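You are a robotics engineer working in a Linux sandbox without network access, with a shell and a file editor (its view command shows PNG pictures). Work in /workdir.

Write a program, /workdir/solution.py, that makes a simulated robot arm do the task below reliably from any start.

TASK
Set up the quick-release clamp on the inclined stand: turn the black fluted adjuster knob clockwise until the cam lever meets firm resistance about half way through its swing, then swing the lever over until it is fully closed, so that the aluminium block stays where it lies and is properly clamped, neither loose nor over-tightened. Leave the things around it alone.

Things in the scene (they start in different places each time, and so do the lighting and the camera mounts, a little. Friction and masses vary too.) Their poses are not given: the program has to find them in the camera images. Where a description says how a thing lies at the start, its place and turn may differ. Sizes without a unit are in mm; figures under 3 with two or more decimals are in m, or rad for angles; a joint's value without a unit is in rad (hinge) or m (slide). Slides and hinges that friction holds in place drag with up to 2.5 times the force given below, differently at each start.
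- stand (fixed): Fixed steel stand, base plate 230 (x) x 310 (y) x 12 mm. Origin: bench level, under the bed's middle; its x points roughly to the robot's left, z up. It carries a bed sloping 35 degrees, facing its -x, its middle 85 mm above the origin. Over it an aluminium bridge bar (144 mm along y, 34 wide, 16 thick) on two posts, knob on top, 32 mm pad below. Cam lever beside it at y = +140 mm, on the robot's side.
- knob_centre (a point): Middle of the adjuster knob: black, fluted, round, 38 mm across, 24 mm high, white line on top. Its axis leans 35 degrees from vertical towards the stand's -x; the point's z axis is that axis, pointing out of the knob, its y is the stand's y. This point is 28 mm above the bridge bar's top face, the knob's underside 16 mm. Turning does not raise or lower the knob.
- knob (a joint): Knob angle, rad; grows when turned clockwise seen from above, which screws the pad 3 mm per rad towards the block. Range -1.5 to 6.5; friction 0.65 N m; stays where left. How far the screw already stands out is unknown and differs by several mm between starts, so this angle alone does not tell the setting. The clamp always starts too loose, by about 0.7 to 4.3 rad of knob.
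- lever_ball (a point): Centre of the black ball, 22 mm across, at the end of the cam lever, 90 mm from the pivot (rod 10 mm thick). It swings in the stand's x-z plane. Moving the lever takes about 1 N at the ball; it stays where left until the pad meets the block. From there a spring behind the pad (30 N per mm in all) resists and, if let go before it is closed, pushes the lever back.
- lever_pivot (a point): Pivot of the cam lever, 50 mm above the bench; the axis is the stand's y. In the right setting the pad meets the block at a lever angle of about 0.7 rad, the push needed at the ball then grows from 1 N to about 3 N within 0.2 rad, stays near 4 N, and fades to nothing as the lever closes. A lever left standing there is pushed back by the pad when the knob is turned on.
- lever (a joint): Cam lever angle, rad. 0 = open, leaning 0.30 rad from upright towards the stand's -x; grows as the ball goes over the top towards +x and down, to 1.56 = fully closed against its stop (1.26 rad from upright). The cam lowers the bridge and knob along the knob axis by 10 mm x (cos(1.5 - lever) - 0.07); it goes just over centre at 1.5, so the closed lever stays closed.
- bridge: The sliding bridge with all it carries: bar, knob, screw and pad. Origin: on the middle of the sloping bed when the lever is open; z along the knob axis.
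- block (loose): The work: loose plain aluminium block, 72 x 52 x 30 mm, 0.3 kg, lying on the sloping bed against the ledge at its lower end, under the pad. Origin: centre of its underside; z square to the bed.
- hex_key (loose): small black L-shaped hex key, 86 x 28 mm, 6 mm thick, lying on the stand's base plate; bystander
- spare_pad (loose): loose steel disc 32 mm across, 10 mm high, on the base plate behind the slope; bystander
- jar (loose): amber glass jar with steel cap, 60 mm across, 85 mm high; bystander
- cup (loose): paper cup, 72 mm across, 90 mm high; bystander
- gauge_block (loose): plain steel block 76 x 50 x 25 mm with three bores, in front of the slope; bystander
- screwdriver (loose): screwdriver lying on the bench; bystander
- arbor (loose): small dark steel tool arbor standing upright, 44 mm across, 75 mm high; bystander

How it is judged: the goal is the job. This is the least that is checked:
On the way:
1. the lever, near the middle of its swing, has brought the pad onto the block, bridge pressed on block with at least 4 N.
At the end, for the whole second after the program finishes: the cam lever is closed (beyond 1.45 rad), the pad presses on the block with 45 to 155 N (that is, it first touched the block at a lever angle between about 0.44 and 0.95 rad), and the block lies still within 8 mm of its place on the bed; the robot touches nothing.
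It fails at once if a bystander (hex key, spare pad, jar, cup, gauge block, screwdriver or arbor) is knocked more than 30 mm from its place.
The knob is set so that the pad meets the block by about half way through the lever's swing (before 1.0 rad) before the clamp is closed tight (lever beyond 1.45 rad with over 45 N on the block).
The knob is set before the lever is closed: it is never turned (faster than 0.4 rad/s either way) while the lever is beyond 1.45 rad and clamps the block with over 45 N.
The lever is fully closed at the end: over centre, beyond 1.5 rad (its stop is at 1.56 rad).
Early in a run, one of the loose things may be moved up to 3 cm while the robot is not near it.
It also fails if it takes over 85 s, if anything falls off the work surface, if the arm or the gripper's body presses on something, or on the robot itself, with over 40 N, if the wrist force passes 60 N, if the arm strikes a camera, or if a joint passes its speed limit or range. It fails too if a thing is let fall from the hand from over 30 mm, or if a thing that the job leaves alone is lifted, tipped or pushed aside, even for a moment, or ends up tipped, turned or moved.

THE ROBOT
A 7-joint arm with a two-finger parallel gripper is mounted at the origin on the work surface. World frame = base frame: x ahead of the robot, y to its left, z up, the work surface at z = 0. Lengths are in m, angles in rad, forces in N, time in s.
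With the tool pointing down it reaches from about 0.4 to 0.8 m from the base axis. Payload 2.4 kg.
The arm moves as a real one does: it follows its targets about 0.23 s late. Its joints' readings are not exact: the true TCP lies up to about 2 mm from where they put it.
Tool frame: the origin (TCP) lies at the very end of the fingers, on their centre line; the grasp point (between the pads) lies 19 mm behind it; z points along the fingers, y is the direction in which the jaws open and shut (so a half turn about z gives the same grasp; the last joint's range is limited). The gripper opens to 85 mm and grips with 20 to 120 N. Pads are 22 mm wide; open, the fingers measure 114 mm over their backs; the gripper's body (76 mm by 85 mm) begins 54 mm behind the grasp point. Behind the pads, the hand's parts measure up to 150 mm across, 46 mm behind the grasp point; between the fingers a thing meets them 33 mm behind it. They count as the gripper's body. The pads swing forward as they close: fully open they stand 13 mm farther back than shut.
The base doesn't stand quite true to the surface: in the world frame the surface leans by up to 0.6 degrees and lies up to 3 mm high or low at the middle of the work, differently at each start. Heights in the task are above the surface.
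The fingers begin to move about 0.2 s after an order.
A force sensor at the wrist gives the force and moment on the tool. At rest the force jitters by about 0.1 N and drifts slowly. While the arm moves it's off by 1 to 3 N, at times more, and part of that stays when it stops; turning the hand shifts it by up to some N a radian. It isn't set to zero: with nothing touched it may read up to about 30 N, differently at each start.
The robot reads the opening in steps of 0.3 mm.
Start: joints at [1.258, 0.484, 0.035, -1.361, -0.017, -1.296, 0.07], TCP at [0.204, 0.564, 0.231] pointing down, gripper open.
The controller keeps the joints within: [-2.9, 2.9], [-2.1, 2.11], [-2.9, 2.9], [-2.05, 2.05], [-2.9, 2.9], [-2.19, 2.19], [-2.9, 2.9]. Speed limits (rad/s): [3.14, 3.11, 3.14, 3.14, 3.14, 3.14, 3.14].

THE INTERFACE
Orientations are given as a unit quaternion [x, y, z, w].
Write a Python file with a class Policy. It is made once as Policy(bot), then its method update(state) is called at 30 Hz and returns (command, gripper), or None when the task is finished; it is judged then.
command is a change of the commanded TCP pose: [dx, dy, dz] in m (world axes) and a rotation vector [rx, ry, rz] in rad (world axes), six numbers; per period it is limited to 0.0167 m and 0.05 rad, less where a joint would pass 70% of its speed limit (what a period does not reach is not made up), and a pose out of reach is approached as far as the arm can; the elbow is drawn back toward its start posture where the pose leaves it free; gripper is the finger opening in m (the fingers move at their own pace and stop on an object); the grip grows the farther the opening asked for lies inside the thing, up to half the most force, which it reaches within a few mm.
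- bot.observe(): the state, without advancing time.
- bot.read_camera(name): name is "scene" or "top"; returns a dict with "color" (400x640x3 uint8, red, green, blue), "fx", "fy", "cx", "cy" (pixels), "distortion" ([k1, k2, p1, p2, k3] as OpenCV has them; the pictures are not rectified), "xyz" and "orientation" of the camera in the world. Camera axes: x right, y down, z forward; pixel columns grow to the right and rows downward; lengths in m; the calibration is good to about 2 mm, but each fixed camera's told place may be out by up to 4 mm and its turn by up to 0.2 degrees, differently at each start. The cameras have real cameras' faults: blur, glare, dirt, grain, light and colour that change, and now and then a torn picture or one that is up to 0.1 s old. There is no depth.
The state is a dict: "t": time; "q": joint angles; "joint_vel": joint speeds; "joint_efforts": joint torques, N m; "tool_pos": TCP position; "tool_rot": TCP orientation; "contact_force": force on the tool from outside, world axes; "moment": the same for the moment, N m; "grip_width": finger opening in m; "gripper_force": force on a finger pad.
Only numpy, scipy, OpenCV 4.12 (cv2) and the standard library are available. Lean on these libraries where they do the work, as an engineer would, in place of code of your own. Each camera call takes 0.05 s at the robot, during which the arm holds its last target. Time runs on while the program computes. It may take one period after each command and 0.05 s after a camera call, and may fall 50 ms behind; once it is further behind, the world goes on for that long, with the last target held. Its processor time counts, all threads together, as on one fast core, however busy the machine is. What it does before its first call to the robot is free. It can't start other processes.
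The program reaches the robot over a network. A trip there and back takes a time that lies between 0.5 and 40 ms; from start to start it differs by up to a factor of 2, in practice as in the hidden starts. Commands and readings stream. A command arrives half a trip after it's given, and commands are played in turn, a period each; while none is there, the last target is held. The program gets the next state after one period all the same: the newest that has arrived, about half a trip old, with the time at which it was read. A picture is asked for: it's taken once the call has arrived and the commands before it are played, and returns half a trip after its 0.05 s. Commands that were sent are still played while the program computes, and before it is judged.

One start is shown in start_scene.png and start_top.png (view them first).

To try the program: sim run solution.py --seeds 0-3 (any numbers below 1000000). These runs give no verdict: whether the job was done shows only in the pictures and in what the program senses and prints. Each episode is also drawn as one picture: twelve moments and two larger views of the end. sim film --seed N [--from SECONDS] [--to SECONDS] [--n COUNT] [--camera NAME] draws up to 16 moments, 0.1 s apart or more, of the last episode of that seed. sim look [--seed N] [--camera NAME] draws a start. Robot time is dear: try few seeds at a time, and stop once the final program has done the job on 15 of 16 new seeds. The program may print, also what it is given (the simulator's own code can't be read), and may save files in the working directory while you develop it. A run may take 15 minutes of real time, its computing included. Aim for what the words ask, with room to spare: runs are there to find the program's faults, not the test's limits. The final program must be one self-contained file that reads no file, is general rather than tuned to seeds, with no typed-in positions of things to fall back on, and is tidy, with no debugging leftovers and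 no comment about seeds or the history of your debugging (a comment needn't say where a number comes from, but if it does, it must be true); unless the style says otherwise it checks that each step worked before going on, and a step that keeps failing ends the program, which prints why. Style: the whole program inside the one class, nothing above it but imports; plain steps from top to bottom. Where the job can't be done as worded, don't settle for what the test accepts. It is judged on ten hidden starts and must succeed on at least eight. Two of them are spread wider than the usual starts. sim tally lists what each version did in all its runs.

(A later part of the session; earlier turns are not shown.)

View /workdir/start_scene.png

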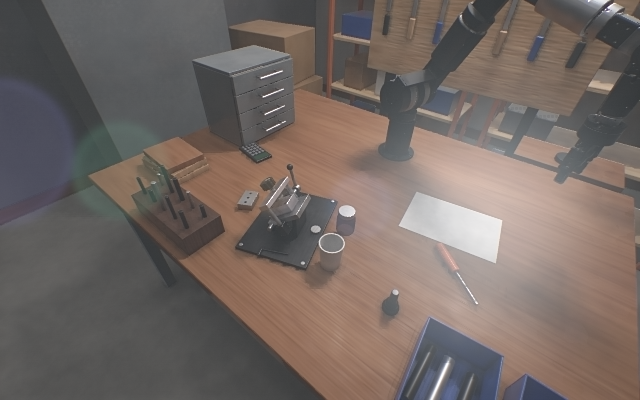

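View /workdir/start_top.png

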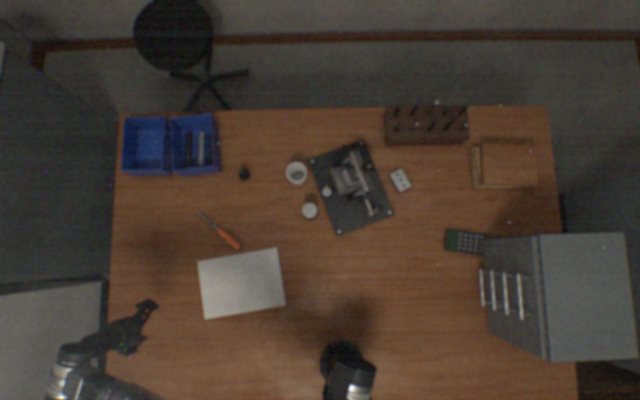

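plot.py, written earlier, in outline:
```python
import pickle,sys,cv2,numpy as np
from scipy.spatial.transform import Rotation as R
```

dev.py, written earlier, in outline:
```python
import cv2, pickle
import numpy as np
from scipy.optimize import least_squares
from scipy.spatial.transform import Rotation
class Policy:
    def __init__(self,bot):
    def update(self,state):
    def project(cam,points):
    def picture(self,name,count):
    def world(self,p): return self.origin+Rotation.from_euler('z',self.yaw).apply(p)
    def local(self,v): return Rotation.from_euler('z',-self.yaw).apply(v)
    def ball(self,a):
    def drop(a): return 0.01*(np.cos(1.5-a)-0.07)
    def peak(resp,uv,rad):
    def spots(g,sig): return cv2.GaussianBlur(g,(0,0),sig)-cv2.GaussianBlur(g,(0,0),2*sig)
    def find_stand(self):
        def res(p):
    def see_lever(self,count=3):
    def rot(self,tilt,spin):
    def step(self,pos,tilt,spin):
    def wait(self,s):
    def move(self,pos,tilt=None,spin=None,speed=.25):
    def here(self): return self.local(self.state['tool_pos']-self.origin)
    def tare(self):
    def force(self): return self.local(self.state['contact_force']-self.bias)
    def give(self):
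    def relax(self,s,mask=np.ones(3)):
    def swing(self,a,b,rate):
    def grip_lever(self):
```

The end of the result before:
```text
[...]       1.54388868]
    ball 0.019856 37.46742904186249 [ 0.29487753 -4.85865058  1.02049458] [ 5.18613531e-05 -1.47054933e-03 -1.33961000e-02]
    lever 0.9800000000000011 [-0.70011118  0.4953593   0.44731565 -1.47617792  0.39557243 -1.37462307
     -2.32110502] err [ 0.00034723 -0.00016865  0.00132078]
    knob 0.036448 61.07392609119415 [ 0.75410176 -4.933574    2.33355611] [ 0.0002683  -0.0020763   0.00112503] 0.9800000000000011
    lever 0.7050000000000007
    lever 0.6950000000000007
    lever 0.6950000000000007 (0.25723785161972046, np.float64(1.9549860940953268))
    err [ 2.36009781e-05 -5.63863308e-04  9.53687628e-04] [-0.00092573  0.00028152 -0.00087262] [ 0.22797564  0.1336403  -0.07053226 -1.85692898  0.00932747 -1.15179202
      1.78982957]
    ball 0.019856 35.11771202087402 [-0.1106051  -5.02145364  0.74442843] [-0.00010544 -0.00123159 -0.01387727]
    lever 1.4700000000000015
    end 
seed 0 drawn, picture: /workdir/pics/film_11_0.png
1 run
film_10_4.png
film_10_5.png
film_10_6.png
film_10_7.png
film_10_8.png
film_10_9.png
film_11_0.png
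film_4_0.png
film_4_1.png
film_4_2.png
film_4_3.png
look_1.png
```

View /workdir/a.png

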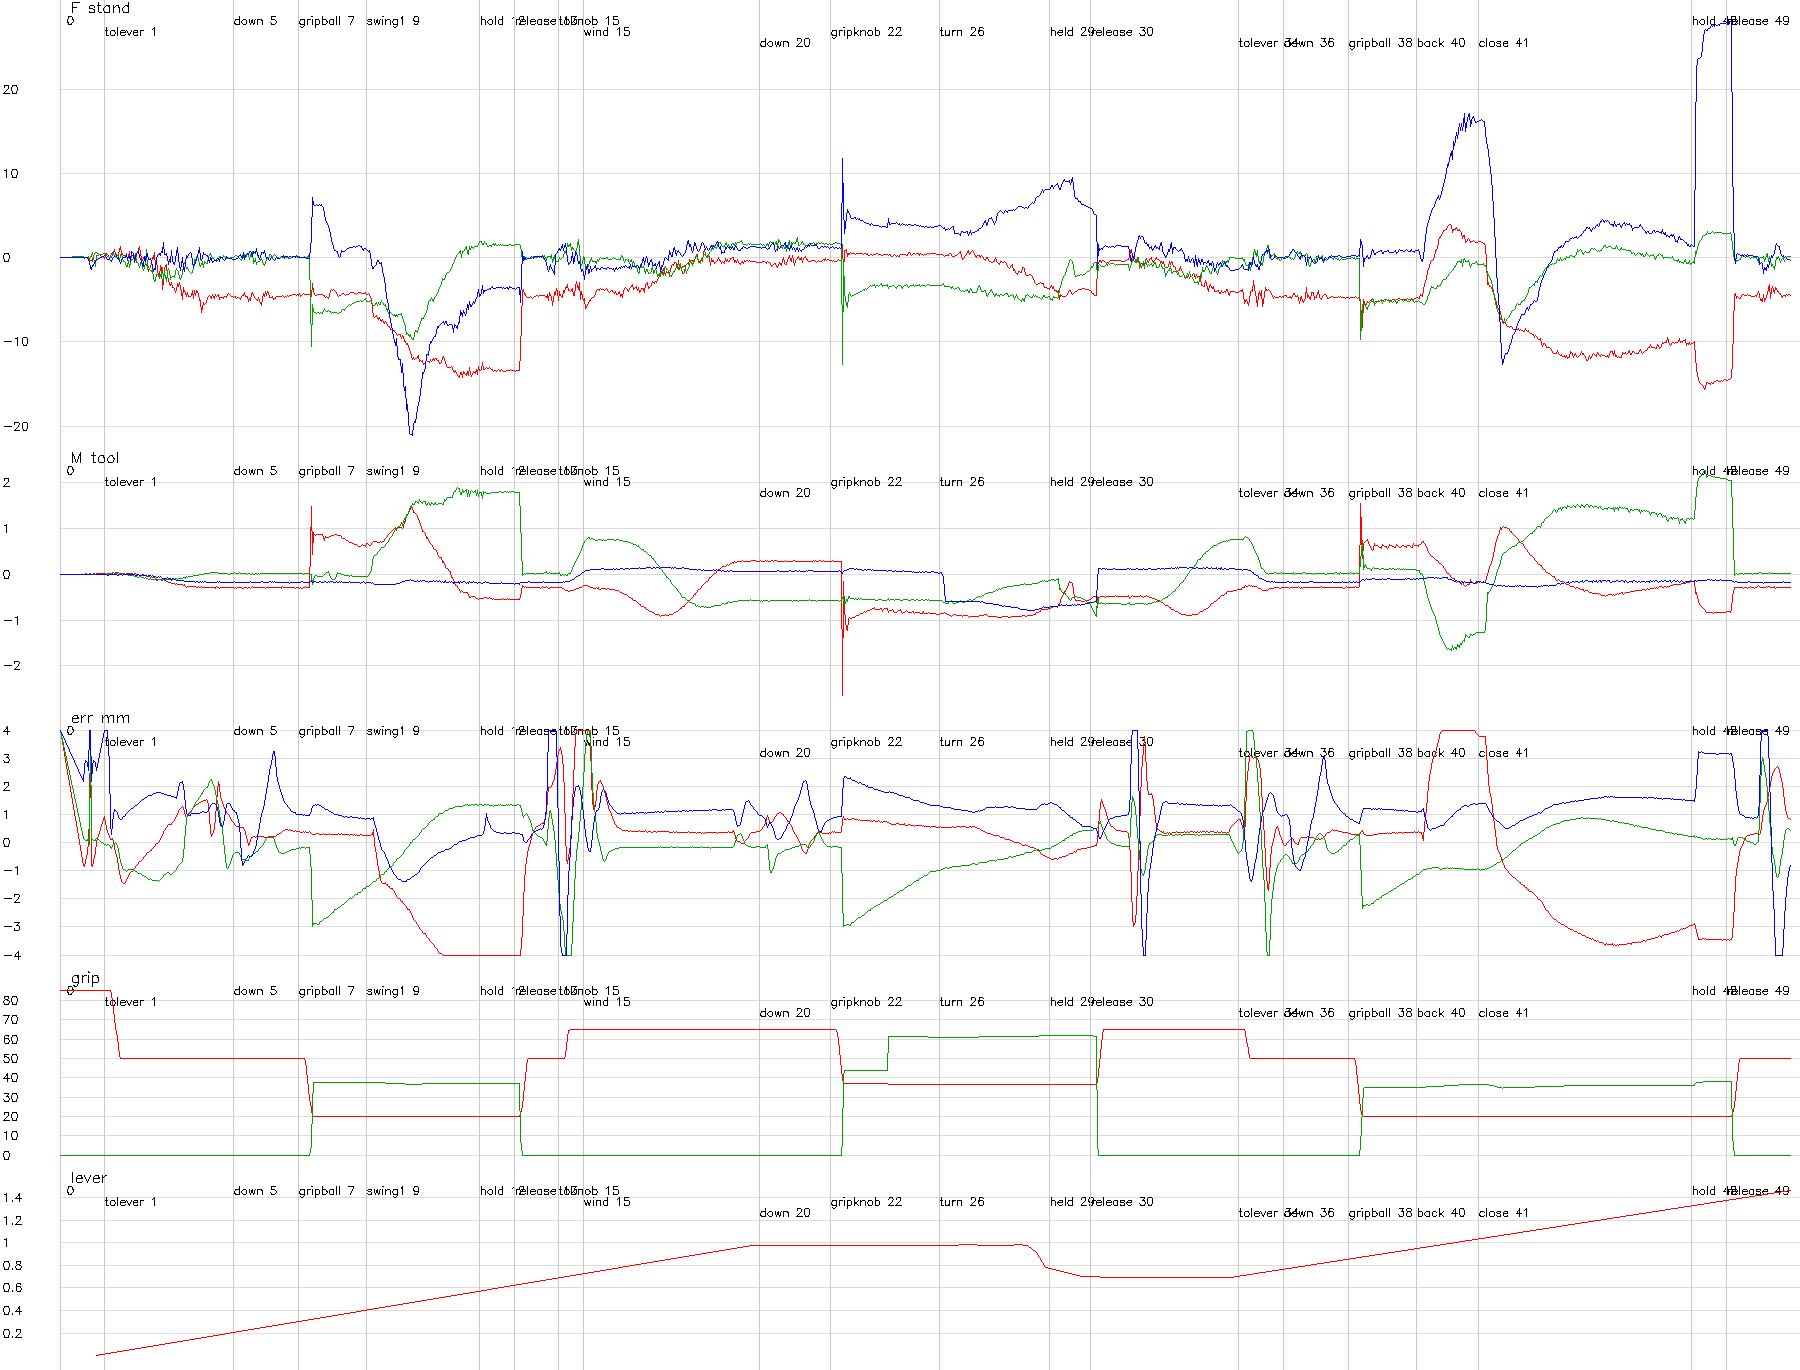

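```bash
cd /workdir; cat > an.py <<'E'
from plot import *
from scipy.optimize import least_squares
from dev import Policy as Pc
np.set_printoptions(precision=4,suppress=True,linewidth=200)
d=pickle.load(open(sys.argv[1],'rb')); L=d['log']; g=lambda k:np.array([l[k] for l in L]); t=g('t'); tags=g('tag')
Z=R.from_euler('z',-d['yaw']); F=Z.apply(g('contact_force')); P=Z.apply(g('tool_pos')-d['origin'])
for tg in ('swing1','close'):
    m=tags==tg; p=P[m][:,[0,2]]
    s=least_squares(lambda c:np.linalg.norm(p-c,axis=1)-.09,[-.02,.04]); print(tg,s.x,s.fun.std(),P[m][::20,1])
    s2=least_squares(lambda c:np.linalg.norm(p-c[:2],axis=1)-c[2],[-.02,.04,.09]); print(s2.x,s2.fun.std())
    e=P[np.where(m)[0][-1]+25]; print(np.arctan2(*(p[0]-s.x))+.3,np.arctan2(*(e[[0,2]]-s.x))+.3)
i0=np.where(tags=='gripball')[0]; i0=i0[np.r_[True,np.diff(i0)>1]][-1]; F=F-F[i0-5:i0].mean(0)
m=(tags=='close')|(tags=='back'); a=np.arctan2(P[:,0]-s.x[0],P[:,2]-s.x[1])
ft=F[:,0]*np.cos(a)-F[:,2]*np.sin(a); fr=F[:,0]*np.sin(a)+F[:,2]*np.cos(a)
im=[panel(a[m]+.3,ft[m],'ft',h=400),panel(a[m]+.3,fr[m],'fr')]
sc=d['pics'][0][1]
for p in d['pics'][1:]:
    s3=least_squares(lambda c:Pc.project(sc,d['origin']+Z.inv().apply([c[0],.14,c[1]]))[0]+d['shift']-p[2],[0,.1]); print(p[0],round(p[1],2),s3.x,np.round(p[3:6],3))
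ts=[]
for p in [d['pics'][i] for i in (1,2,3,-4,-2,-1)]:
    q=cv2.resize(p[7][40:140,70:170,::-1],None,fx=3,fy=3,interpolation=cv2.INTER_CUBIC); cv2.circle(q,tuple(((p[2]-[250,100])*3+1).astype(int).tolist()),1,(0,255,0)); ts.append(q)
cv2.imwrite('a.png',np.vstack(im+[np.hstack(ts)]))
E
python3 an.py data/r_1.10861.pkl
```

View /workdir/a.png

View /workdir/pics/film_11_0.png

```text
swing1 [-0.034  0.035] 6.098949587595319e-05 [0.1371 0.1373 0.1375 0.1376 0.1376]
[-0.0341  0.0344  0.0906] 5.799593435410643e-05
0.11171296787145923 1.0490574370285637
close [-0.0305  0.0395] 0.00013487223119613292 [0.1372 0.1374 0.1374 0.1375 0.1377 0.1378 0.1378 0.1378 0.1377 0.1375]
[-0.0319  0.0377  0.0921] 7.996783734966679e-05
0.4047373703355359 1.5569513403699837
 1.06 [-0.0517  0.1328] [0.005 0.192 0.72 ]
wind 20.2 [0.0249 0.1108] [0.98  0.268 2.222]
gripknob 25.47 [0.0253 0.1115] [0.98  0.236 2.067]
turn 25.87 [0.0253 0.1115] [0.98  0.238 2.067]
turn 26.13 [0.0252 0.1113] [0.98  0.243 2.11 ]
turn 26.4 [0.0252 0.1104] [0.985 0.231 2.247]
turn 26.67 [0.0252 0.1104] [0.985 0.239 2.247]
turn 26.93 [0.0253 0.1118] [0.975 0.241 2.021]
turn 27.2 [0.0248 0.1112] [0.975 0.25  2.177]
turn 27.47 [0.0252 0.1113] [0.98  0.229 2.11 ]
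turn 27.73 [0.0249 0.1108] [0.98  0.227 2.222]
turn 28.0 [0.0252 0.1104] [0.985 0.222 2.247]
turn 28.27 [0.0247 0.1111] [0.975 0.245 2.199]
turn 28.53 [0.0211 0.1153] [0.915 0.237 1.978]
turn 28.8 [0.011  0.1206] [0.78  0.271 2.116]
held 29.87 [0.0054 0.1241] [0.705 0.251 1.961]
release 30.87 [0.0045 0.1245] [0.695 0.259 1.955]
release 34.21 [0.0045 0.1245] [0.695 0.257 1.955]
release 50.54 [0.0498 0.0781] [1.47  0.175 2.172]
```

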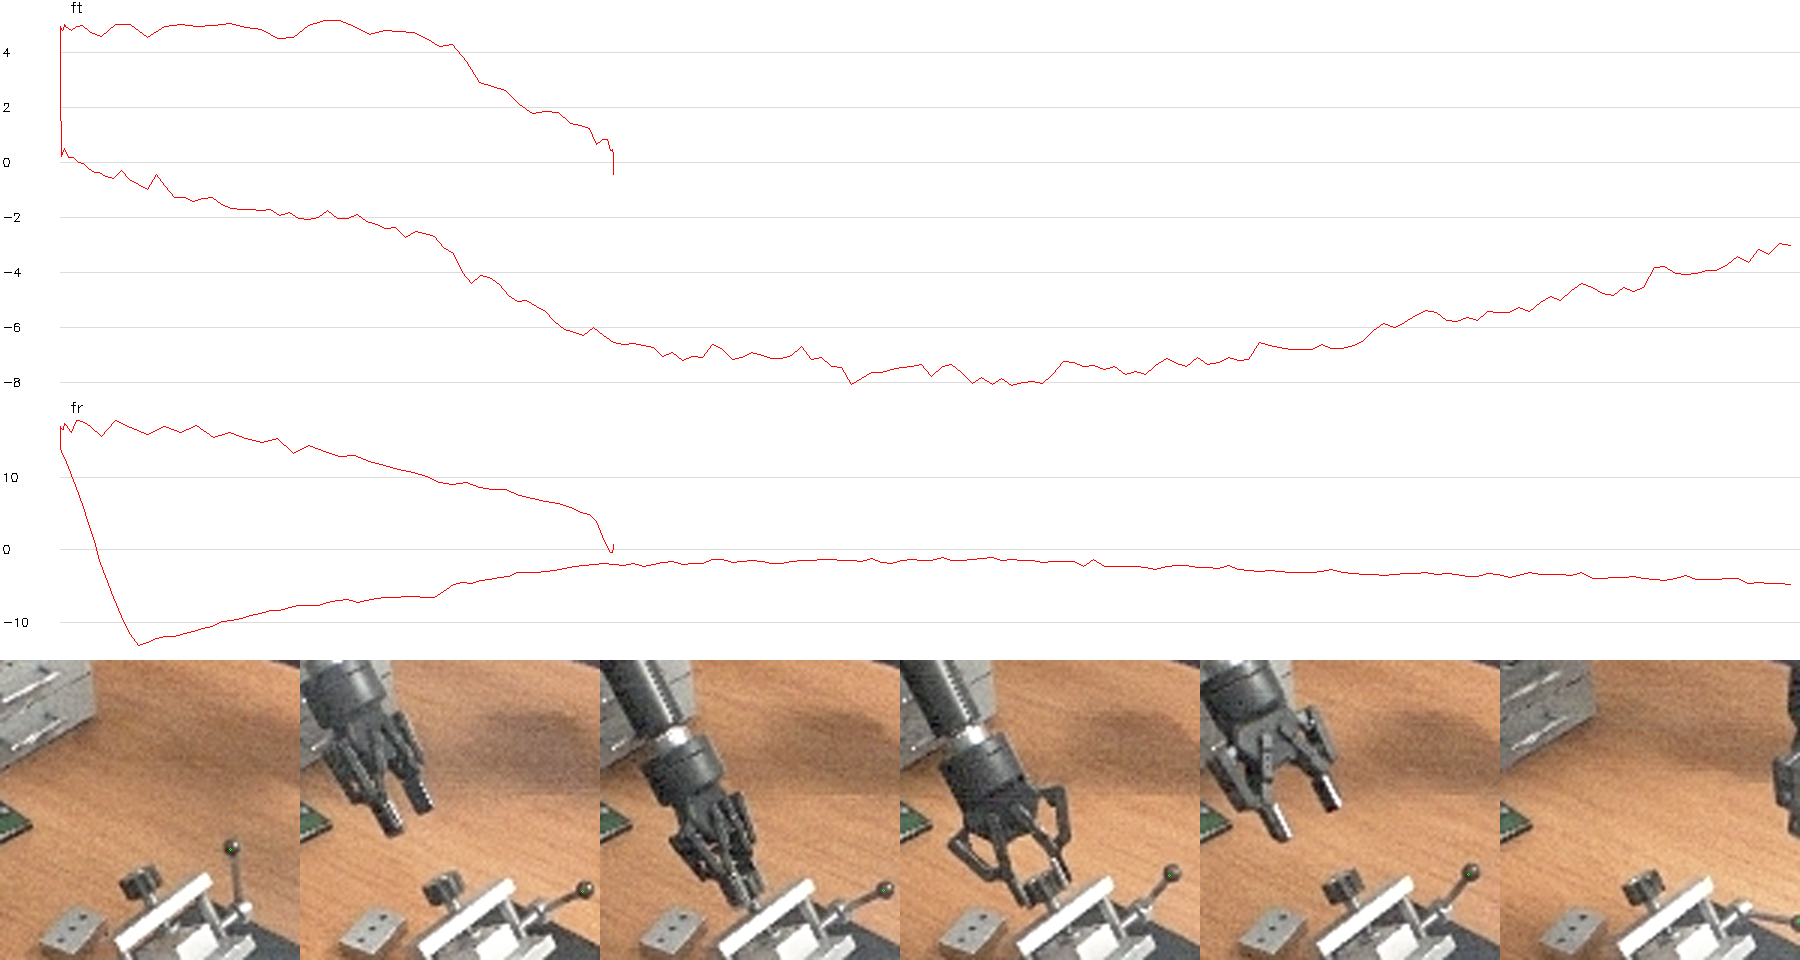

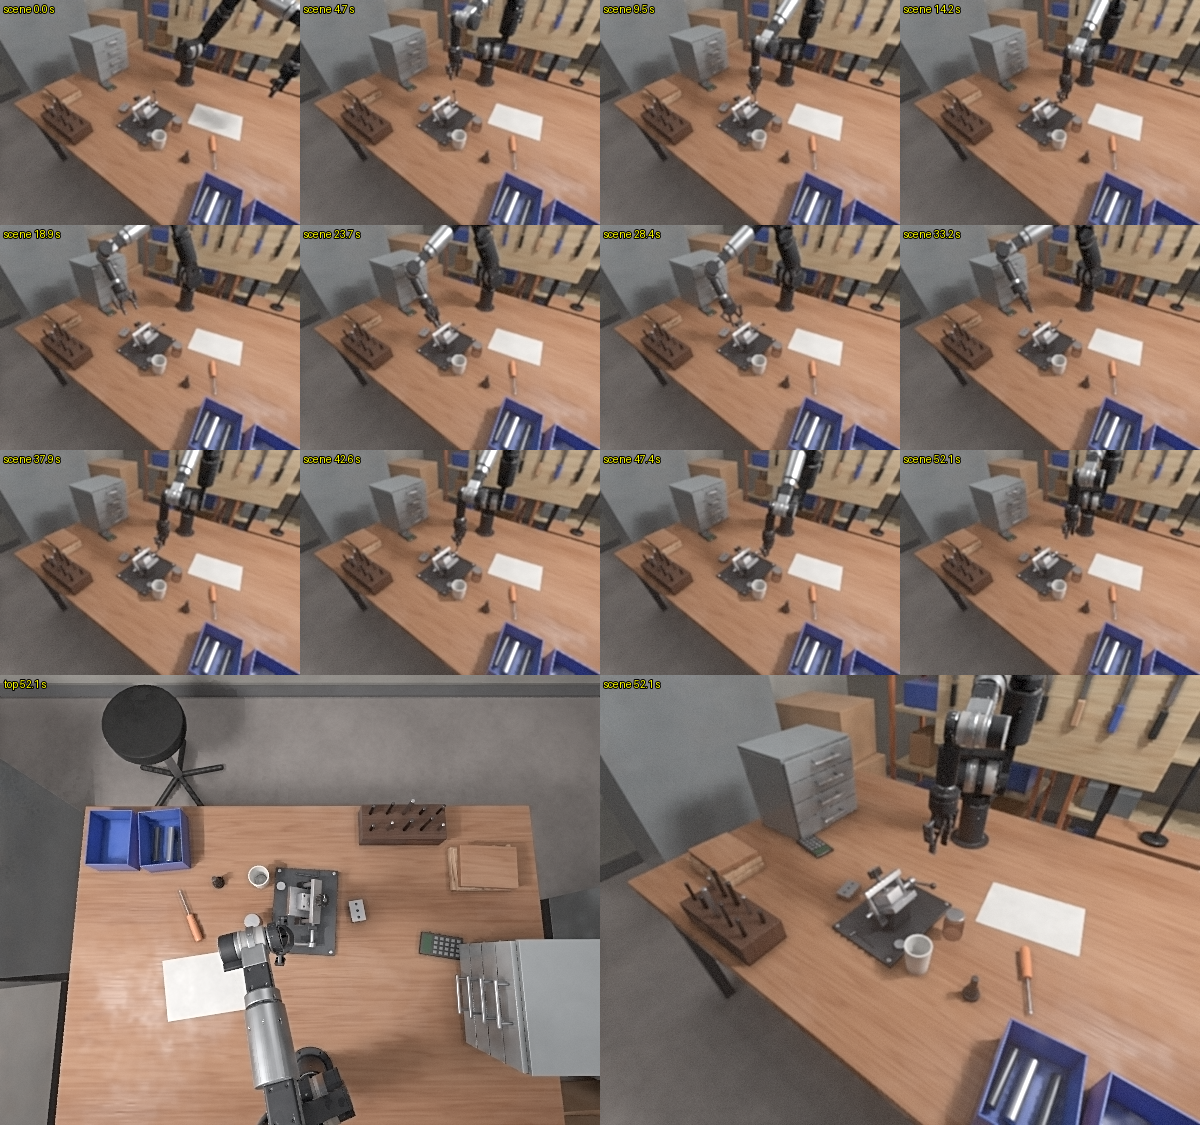

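```bash
cd /workdir; cat > kin.py <<'E'
from plot import *
from scipy.optimize import least_squares
d=pickle.load(open('data/r_1.10861.pkl','rb')); L=d['log'][::10]
def fk(q,p):
    r=R.identity(); x=np.zeros(3)
    for i,(ax,s) in enumerate(zip('zyzyzyz',[1,1,1,-1,1,-1,1])):
        if i==1:x=x+r.apply([0,0,p[0]])
        if i==3:x=x+r.apply([p[4],0,p[1]])
        if i==5:x=x+r.apply([p[5],0,p[2]])
        r=r*R.from_euler(ax,s*q[i])
    return x+r.apply([0,0,p[3]])
s=least_squares(lambda p:np.concatenate([fk(l['q'],p)-l['tool_pos'] for l in L]),[.3,.4,.4,.3,0,0]); print(s.x,s.fun.std())
p=s.x; D=np.sqrt(p[1]**2+p[2]**2+2*p[1]*p[2]*np.cos(2.05))
for z in (.06,.12,.2): print(z,np.sqrt(D**2-(z+p[3]-p[0])**2))
Q=np.array([l['q'] for l in L]); print(Q.min(0),Q.max(0))
E
python3 kin.py
cat > solution.py <<'E'
import cv2
import numpy as np
from scipy.optimize import least_squares
from scipy.spatial.transform import Rotation


class Policy:
    """Sets and closes the quick-release clamp.

    The lever is parked a little past half way and the knob is turned until the
    scene camera sees the pad push the lever back. The hand then feels where the
    lever meets resistance and, if that is about half way, closes it.

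    Points and forces are in the stand's frame. The hand's orientation is a tilt
    towards the stand's -x and a clockwise spin about its fingers. Steps are
    generators that yield one command per period.
    """

    DT = 1 / 30

    # The stand.
    SLOPE = np.radians(35)
    UP = np.array([0.0, 0.0, 1.0])
    AXIS = np.array([-np.sin(SLOPE), 0.0, np.cos(SLOPE)])
    PLATE = np.array([0.0, 0.019, 0.012])
    PLATE_HALF = (0.115, 0.155)
    BOLTS = PLATE + [[x, y, 0.003] for x in (-0.1, 0.1) for y in (-0.142, 0.142)]
    KNOB = 0.085 * UP + 0.099 * AXIS
    PIVOT = np.array([-0.032, 0.140, 0.050])
    LEVER_LENGTH = 0.090
    LEVER_LEAN = 0.30
    SCREW_PITCH = 0.003

    # Lever angles.
    PARKED = 1.0            # where it waits while the knob is turned
    PUSHED_BACK = 0.80      # where it rests on the pad once the knob is right
    CONTACT = 0.69          # where the pad should meet the block
    CONTACT_RANGE = (0.55, 0.83)
    FEEL_RANGE = (0.25, 1.15)
    CLOSED = 1.56

    # The hand.
    GRIP_DEPTH = 0.014      # fingertips beyond the middle of the ball or knob
    LEVER_SPIN = np.pi      # jaws along the pivot's axis
    WRIST_RANGE = 2.5
    MAX_FORCE = 35.0

    def __init__(self, bot):
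        self.bot = bot
        self.opening = 0.085
        self.steps = self.job()

    def update(self, state):
        self.state = state
        try:
            return next(self.steps), self.opening
        except StopIteration:
            return None

    # ---------------------------------------------------------------- the job

    def job(self):
        try:
            self.find_stand()
            self.take_measured_pose()
            yield from self.move(self.pos + 0.04 * self.UP)
            yield from self.park_lever()
            yield from self.set_knob()
            yield from self.confirm_setting()
            yield from self.close_lever()
            print("The clamp is set and closed.")
        except RuntimeError as reason:
            print("Stopped:", reason)
            if self.opening < 0.04:
                yield from self.let_go()

    def park_lever(self):
        """Leave the lever standing a little past half way."""
        for _ in range(2):
            yield from self.grip_lever()
            yield from self.swing(self.PARKED, rate=0.5)
            yield from self.let_go()
            yield from self.go_to_knob(self.PARKED)
            if self.PUSHED_BACK - 0.1 < self.see_lever() < self.PARKED + 0.15:
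                return
        raise RuntimeError("the lever does not stay past half way")

    def set_knob(self):
        """Turn the knob clockwise until the pad has pushed the lever back."""
        parked = self.see_lever()
        for regrip in range(3):
            if regrip:
                yield from self.go_to_knob(parked)
            yield from self.grip_knob(parked)
            angle = parked
            while angle > self.PUSHED_BACK + 0.025 and self.state["q"][6] < self.WRIST_RANGE:
                if angle > parked - 0.035:
                    yield from self.turn(0.07, rate=0.5)
                    angle = self.see_lever(shots=1)
                else:
                    # The pad is on the block: go on in short turns, looking after each.
                    yield from self.comply(0.4)
                    angle = parked = self.see_lever()
            yield from self.let_go()
        raise RuntimeError("turning the knob does not push the lever back")
E
```

```text
[0.2732788  0.3537721  0.40391463 0.18190738 0.04733228 0.05488152] 0.01879298670518167
0.06 0.39439671996546516
0.12 0.3946053004287348
0.2 0.3804376037350909
[-0.7297582   0.12019117 -0.64143234 -1.99506808 -0.01927487 -1.48694288
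 -2.39926574] [ 1.25768608  0.57852786  0.48930309 -1.29855772  0.64804527 -0.75480269
  1.88470942]
```

```bash
cd /workdir; cat > kin.py <<'E'
from plot import *
from scipy.optimize import least_squares
d=pickle.load(open('data/r_1.10861.pkl','rb')); L=d['log'][::25]
def fk(q,p):
    r=R.identity(); x=np.zeros(3)
    for i,(ax,s) in enumerate(zip('zyzyzyz',[1,1,1,-1,1,-1,1])):
        x=x+r.apply(p[3*i:3*i+3])
        r=r*R.from_euler(ax,s*q[i])
    return x+r.apply(p[21:24]),r
print([np.round((fk(l['q'],np.zeros(24))[1].inv()*R.from_quat(l['tool_rot'])).as_rotvec(),3) for l in L[::12]])
s=least_squares(lambda p:np.r_[np.concatenate([fk(l['q'],p)[0]-l['tool_pos'] for l in L]),p*1e-3],np.zeros(24)); print(s.x.reshape(-1,3).round(4),s.fun.std())
for l in L: print(l['tag'],l['tool_pos'].round(3),np.hypot(*l['tool_pos'][:2]).round(3),l['q'].round(2))
E
python3 kin.py
```

```text
[array([ 0.   , -0.   ,  3.141]), array([0.   , 0.   , 3.141]), array([0.   , 0.   , 3.141]), array([-0.   ,  0.   ,  3.141]), array([-0.   ,  0.   ,  3.141])]
[[-0.      0.      0.1338]
 [-0.      0.0382  0.1338]
 [-0.      0.0382  0.2199]
 [ 0.     -0.0322  0.2199]
 [-0.     -0.0322  0.2033]
 [ 0.     -0.0231  0.2033]
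 [-0.     -0.0231  0.1572]
 [-0.     -0.      0.1572]] 3.629582309422351e-05
 [0.204 0.564 0.23 ] 0.6 [ 1.26  0.49  0.04 -1.36 -0.02 -1.3   0.07]
tolever [0.206 0.556 0.271] 0.593 [ 1.25  0.45  0.03 -1.32 -0.01 -1.38  0.1 ]
tolever [0.259 0.416 0.261] 0.49 [ 1.22  0.26 -0.17 -1.61  0.04 -1.27  0.54]
tolever [0.341 0.192 0.244] 0.391 [ 1.03  0.12 -0.45 -1.84  0.05 -1.19  1.14]
tolever [0.405 0.011 0.23 ] 0.405 [ 0.68  0.23 -0.64 -1.8   0.15 -1.17  1.46]
tolever [ 0.42  -0.025  0.228] 0.421 [ 0.52  0.24 -0.57 -1.77  0.14 -1.16  1.54]
down [ 0.42  -0.026  0.163] 0.421 [ 0.44  0.3  -0.48 -1.88  0.16 -1.    1.52]
down [ 0.42  -0.025  0.124] 0.421 [ 0.41  0.36 -0.46 -1.92  0.2  -0.9   1.49]
gripball [ 0.422 -0.026  0.124] 0.423 [ 0.41  0.36 -0.46 -1.92  0.2  -0.9   1.49]
gripball [ 0.422 -0.026  0.124] 0.423 [ 0.41  0.36 -0.46 -1.92  0.2  -0.9   1.49]
swing1 [ 0.422 -0.025  0.124] 0.423 [ 0.41  0.36 -0.46 -1.92  0.2  -0.9   1.49]
swing1 [ 0.423 -0.005  0.125] 0.423 [ 0.45  0.36 -0.45 -1.91  0.19 -0.91  1.55]
swing1 [0.425 0.016 0.122] 0.425 [ 0.49  0.37 -0.44 -1.91  0.19 -0.9   1.6 ]
swing1 [0.426 0.036 0.113] 0.427 [ 0.53  0.39 -0.43 -1.91  0.2  -0.89  1.64]
hold [0.427 0.052 0.102] 0.43 [ 0.55  0.41 -0.42 -1.92  0.21 -0.86  1.67]
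release [0.427 0.052 0.101] 0.43 [ 0.55  0.41 -0.42 -1.92  0.21 -0.86  1.67]
release [0.429 0.058 0.102] 0.432 [ 0.56  0.41 -0.41 -1.92  0.21 -0.86  1.67]
toknob [0.469 0.02  0.229] 0.469 [ 0.3   0.31 -0.39 -1.66  0.33 -1.23  1.43]
wind [ 0.557 -0.074  0.22 ] 0.562 [-0.31  0.58 -0.13 -1.35  0.64 -1.49  1.06]
wind [ 0.557 -0.076  0.219] 0.562 [-0.41  0.54  0.02 -1.38  0.57 -1.45  0.8 ]
wind [ 0.557 -0.076  0.219] 0.562 [-0.54  0.51  0.21 -1.43  0.49 -1.41 -0.04]
wind [ 0.557 -0.076  0.219] 0.562 [-0.66  0.5   0.38 -1.46  0.42 -1.38 -1.1 ]
wind [ 0.557 -0.076  0.219] 0.562 [-0.72  0.49  0.48 -1.48  0.38 -1.37 -1.98]
wind [ 0.557 -0.076  0.219] 0.562 [-0.71  0.49  0.46 -1.48  0.39 -1.37 -2.31]
down [ 0.558 -0.061  0.198] 0.561 [-0.65  0.51  0.4  -1.51  0.42 -1.33 -2.34]
down [ 0.56  -0.028  0.151] 0.561 [-0.57  0.55  0.35 -1.57  0.45 -1.21 -2.37]
gripknob [ 0.56  -0.028  0.15 ] 0.561 [-0.54  0.55  0.32 -1.57  0.47 -1.21 -2.38]
gripknob [ 0.563 -0.027  0.151] 0.563 [-0.52  0.55  0.3  -1.56  0.48 -1.22 -2.39]
gripknob [ 0.563 -0.028  0.151] 0.563 [-0.51  0.55  0.28 -1.55  0.49 -1.22 -2.4 ]
gripknob [ 0.563 -0.027  0.151] 0.563 [-0.5   0.56  0.27 -1.55  0.49 -1.23 -2.4 ]
turn [ 0.563 -0.027  0.151] 0.564 [-0.47  0.56  0.23 -1.54  0.51 -1.24 -2.24]
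turn [ 0.563 -0.028  0.152] 0.564 [-0.43  0.57  0.17 -1.52  0.54 -1.25 -1.86]
turn [ 0.564 -0.029  0.152] 0.564 [-0.41  0.57  0.13 -1.51  0.55 -1.26 -1.5 ]
held [ 0.564 -0.029  0.153] 0.565 [-0.41  0.58  0.14 -1.51  0.55 -1.26 -1.36]
release [ 0.564 -0.028  0.153] 0.565 [-0.43  0.57  0.17 -1.52  0.54 -1.26 -1.35]
release [ 0.563 -0.068  0.209] 0.567 [-0.5   0.53  0.18 -1.43  0.5  -1.39 -1.32]
release [ 0.561 -0.074  0.219] 0.566 [-0.47  0.53  0.13 -1.4   0.52 -1.43 -0.85]
release [ 0.561 -0.074  0.219] 0.566 [-0.4   0.55  0.01 -1.37  0.57 -1.45  0.18]
release [ 0.561 -0.074  0.219] 0.566 [-0.37  0.56 -0.03 -1.36  0.59 -1.47  1.  ]
tolever [0.445 0.019 0.224] 0.445 [ 0.11  0.18 -0.07 -1.79  0.13 -1.17  1.63]
down [0.424 0.035 0.222] 0.426 [ 0.23  0.14 -0.08 -1.86  0.01 -1.14  1.79]
down [0.423 0.035 0.127] 0.425 [ 0.25  0.26 -0.1  -1.98  0.03 -0.9   1.77]
gripball [0.423 0.035 0.12 ] 0.425 [ 0.26  0.28 -0.11 -1.99  0.04 -0.88  1.77]
gripball [0.426 0.035 0.121] 0.427 [ 0.26  0.28 -0.11 -1.98  0.04 -0.88  1.77]
gripball [0.426 0.035 0.121] 0.427 [ 0.27  0.28 -0.12 -1.98  0.04 -0.88  1.76]
back [0.425 0.029 0.123] 0.426 [ 0.26  0.28 -0.12 -1.98  0.04 -0.89  1.74]
back [0.424 0.008 0.129] 0.425 [ 0.22  0.27 -0.14 -1.97  0.05 -0.9   1.69]
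close [0.424 0.005 0.129] 0.424 [ 0.22  0.27 -0.14 -1.97  0.05 -0.91  1.69]
close [0.425 0.017 0.127] 0.425 [ 0.24  0.27 -0.13 -1.97  0.04 -0.9   1.72]
close [0.426 0.03  0.122] 0.427 [ 0.26  0.28 -0.13 -1.97  0.04 -0.89  1.76]
close [0.426 0.043 0.116] 0.428 [ 0.29  0.3  -0.12 -1.98  0.04 -0.88  1.79]
close [0.427 0.055 0.107] 0.43 [ 0.31  0.31 -0.12 -1.98  0.04 -0.86  1.81]
close [0.428 0.065 0.096] 0.432 [ 0.33  0.34 -0.11 -1.98  0.04 -0.83  1.83]
close [0.428 0.073 0.083] 0.434 [ 0.35  0.36 -0.11 -1.99  0.05 -0.8   1.85]
hold [0.429 0.08  0.069] 0.436 [ 0.36  0.39 -0.11 -1.99  0.06 -0.77  1.85]
hold [0.429 0.08  0.068] 0.436 [ 0.36  0.39 -0.11 -1.99  0.06 -0.76  1.85]
release [0.429 0.084 0.065] 0.437 [ 0.37  0.4  -0.11 -2.    0.06 -0.75  1.85]
release [0.431 0.086 0.197] 0.439 [ 0.39  0.2  -0.13 -1.85  0.03 -1.08  1.88]
```

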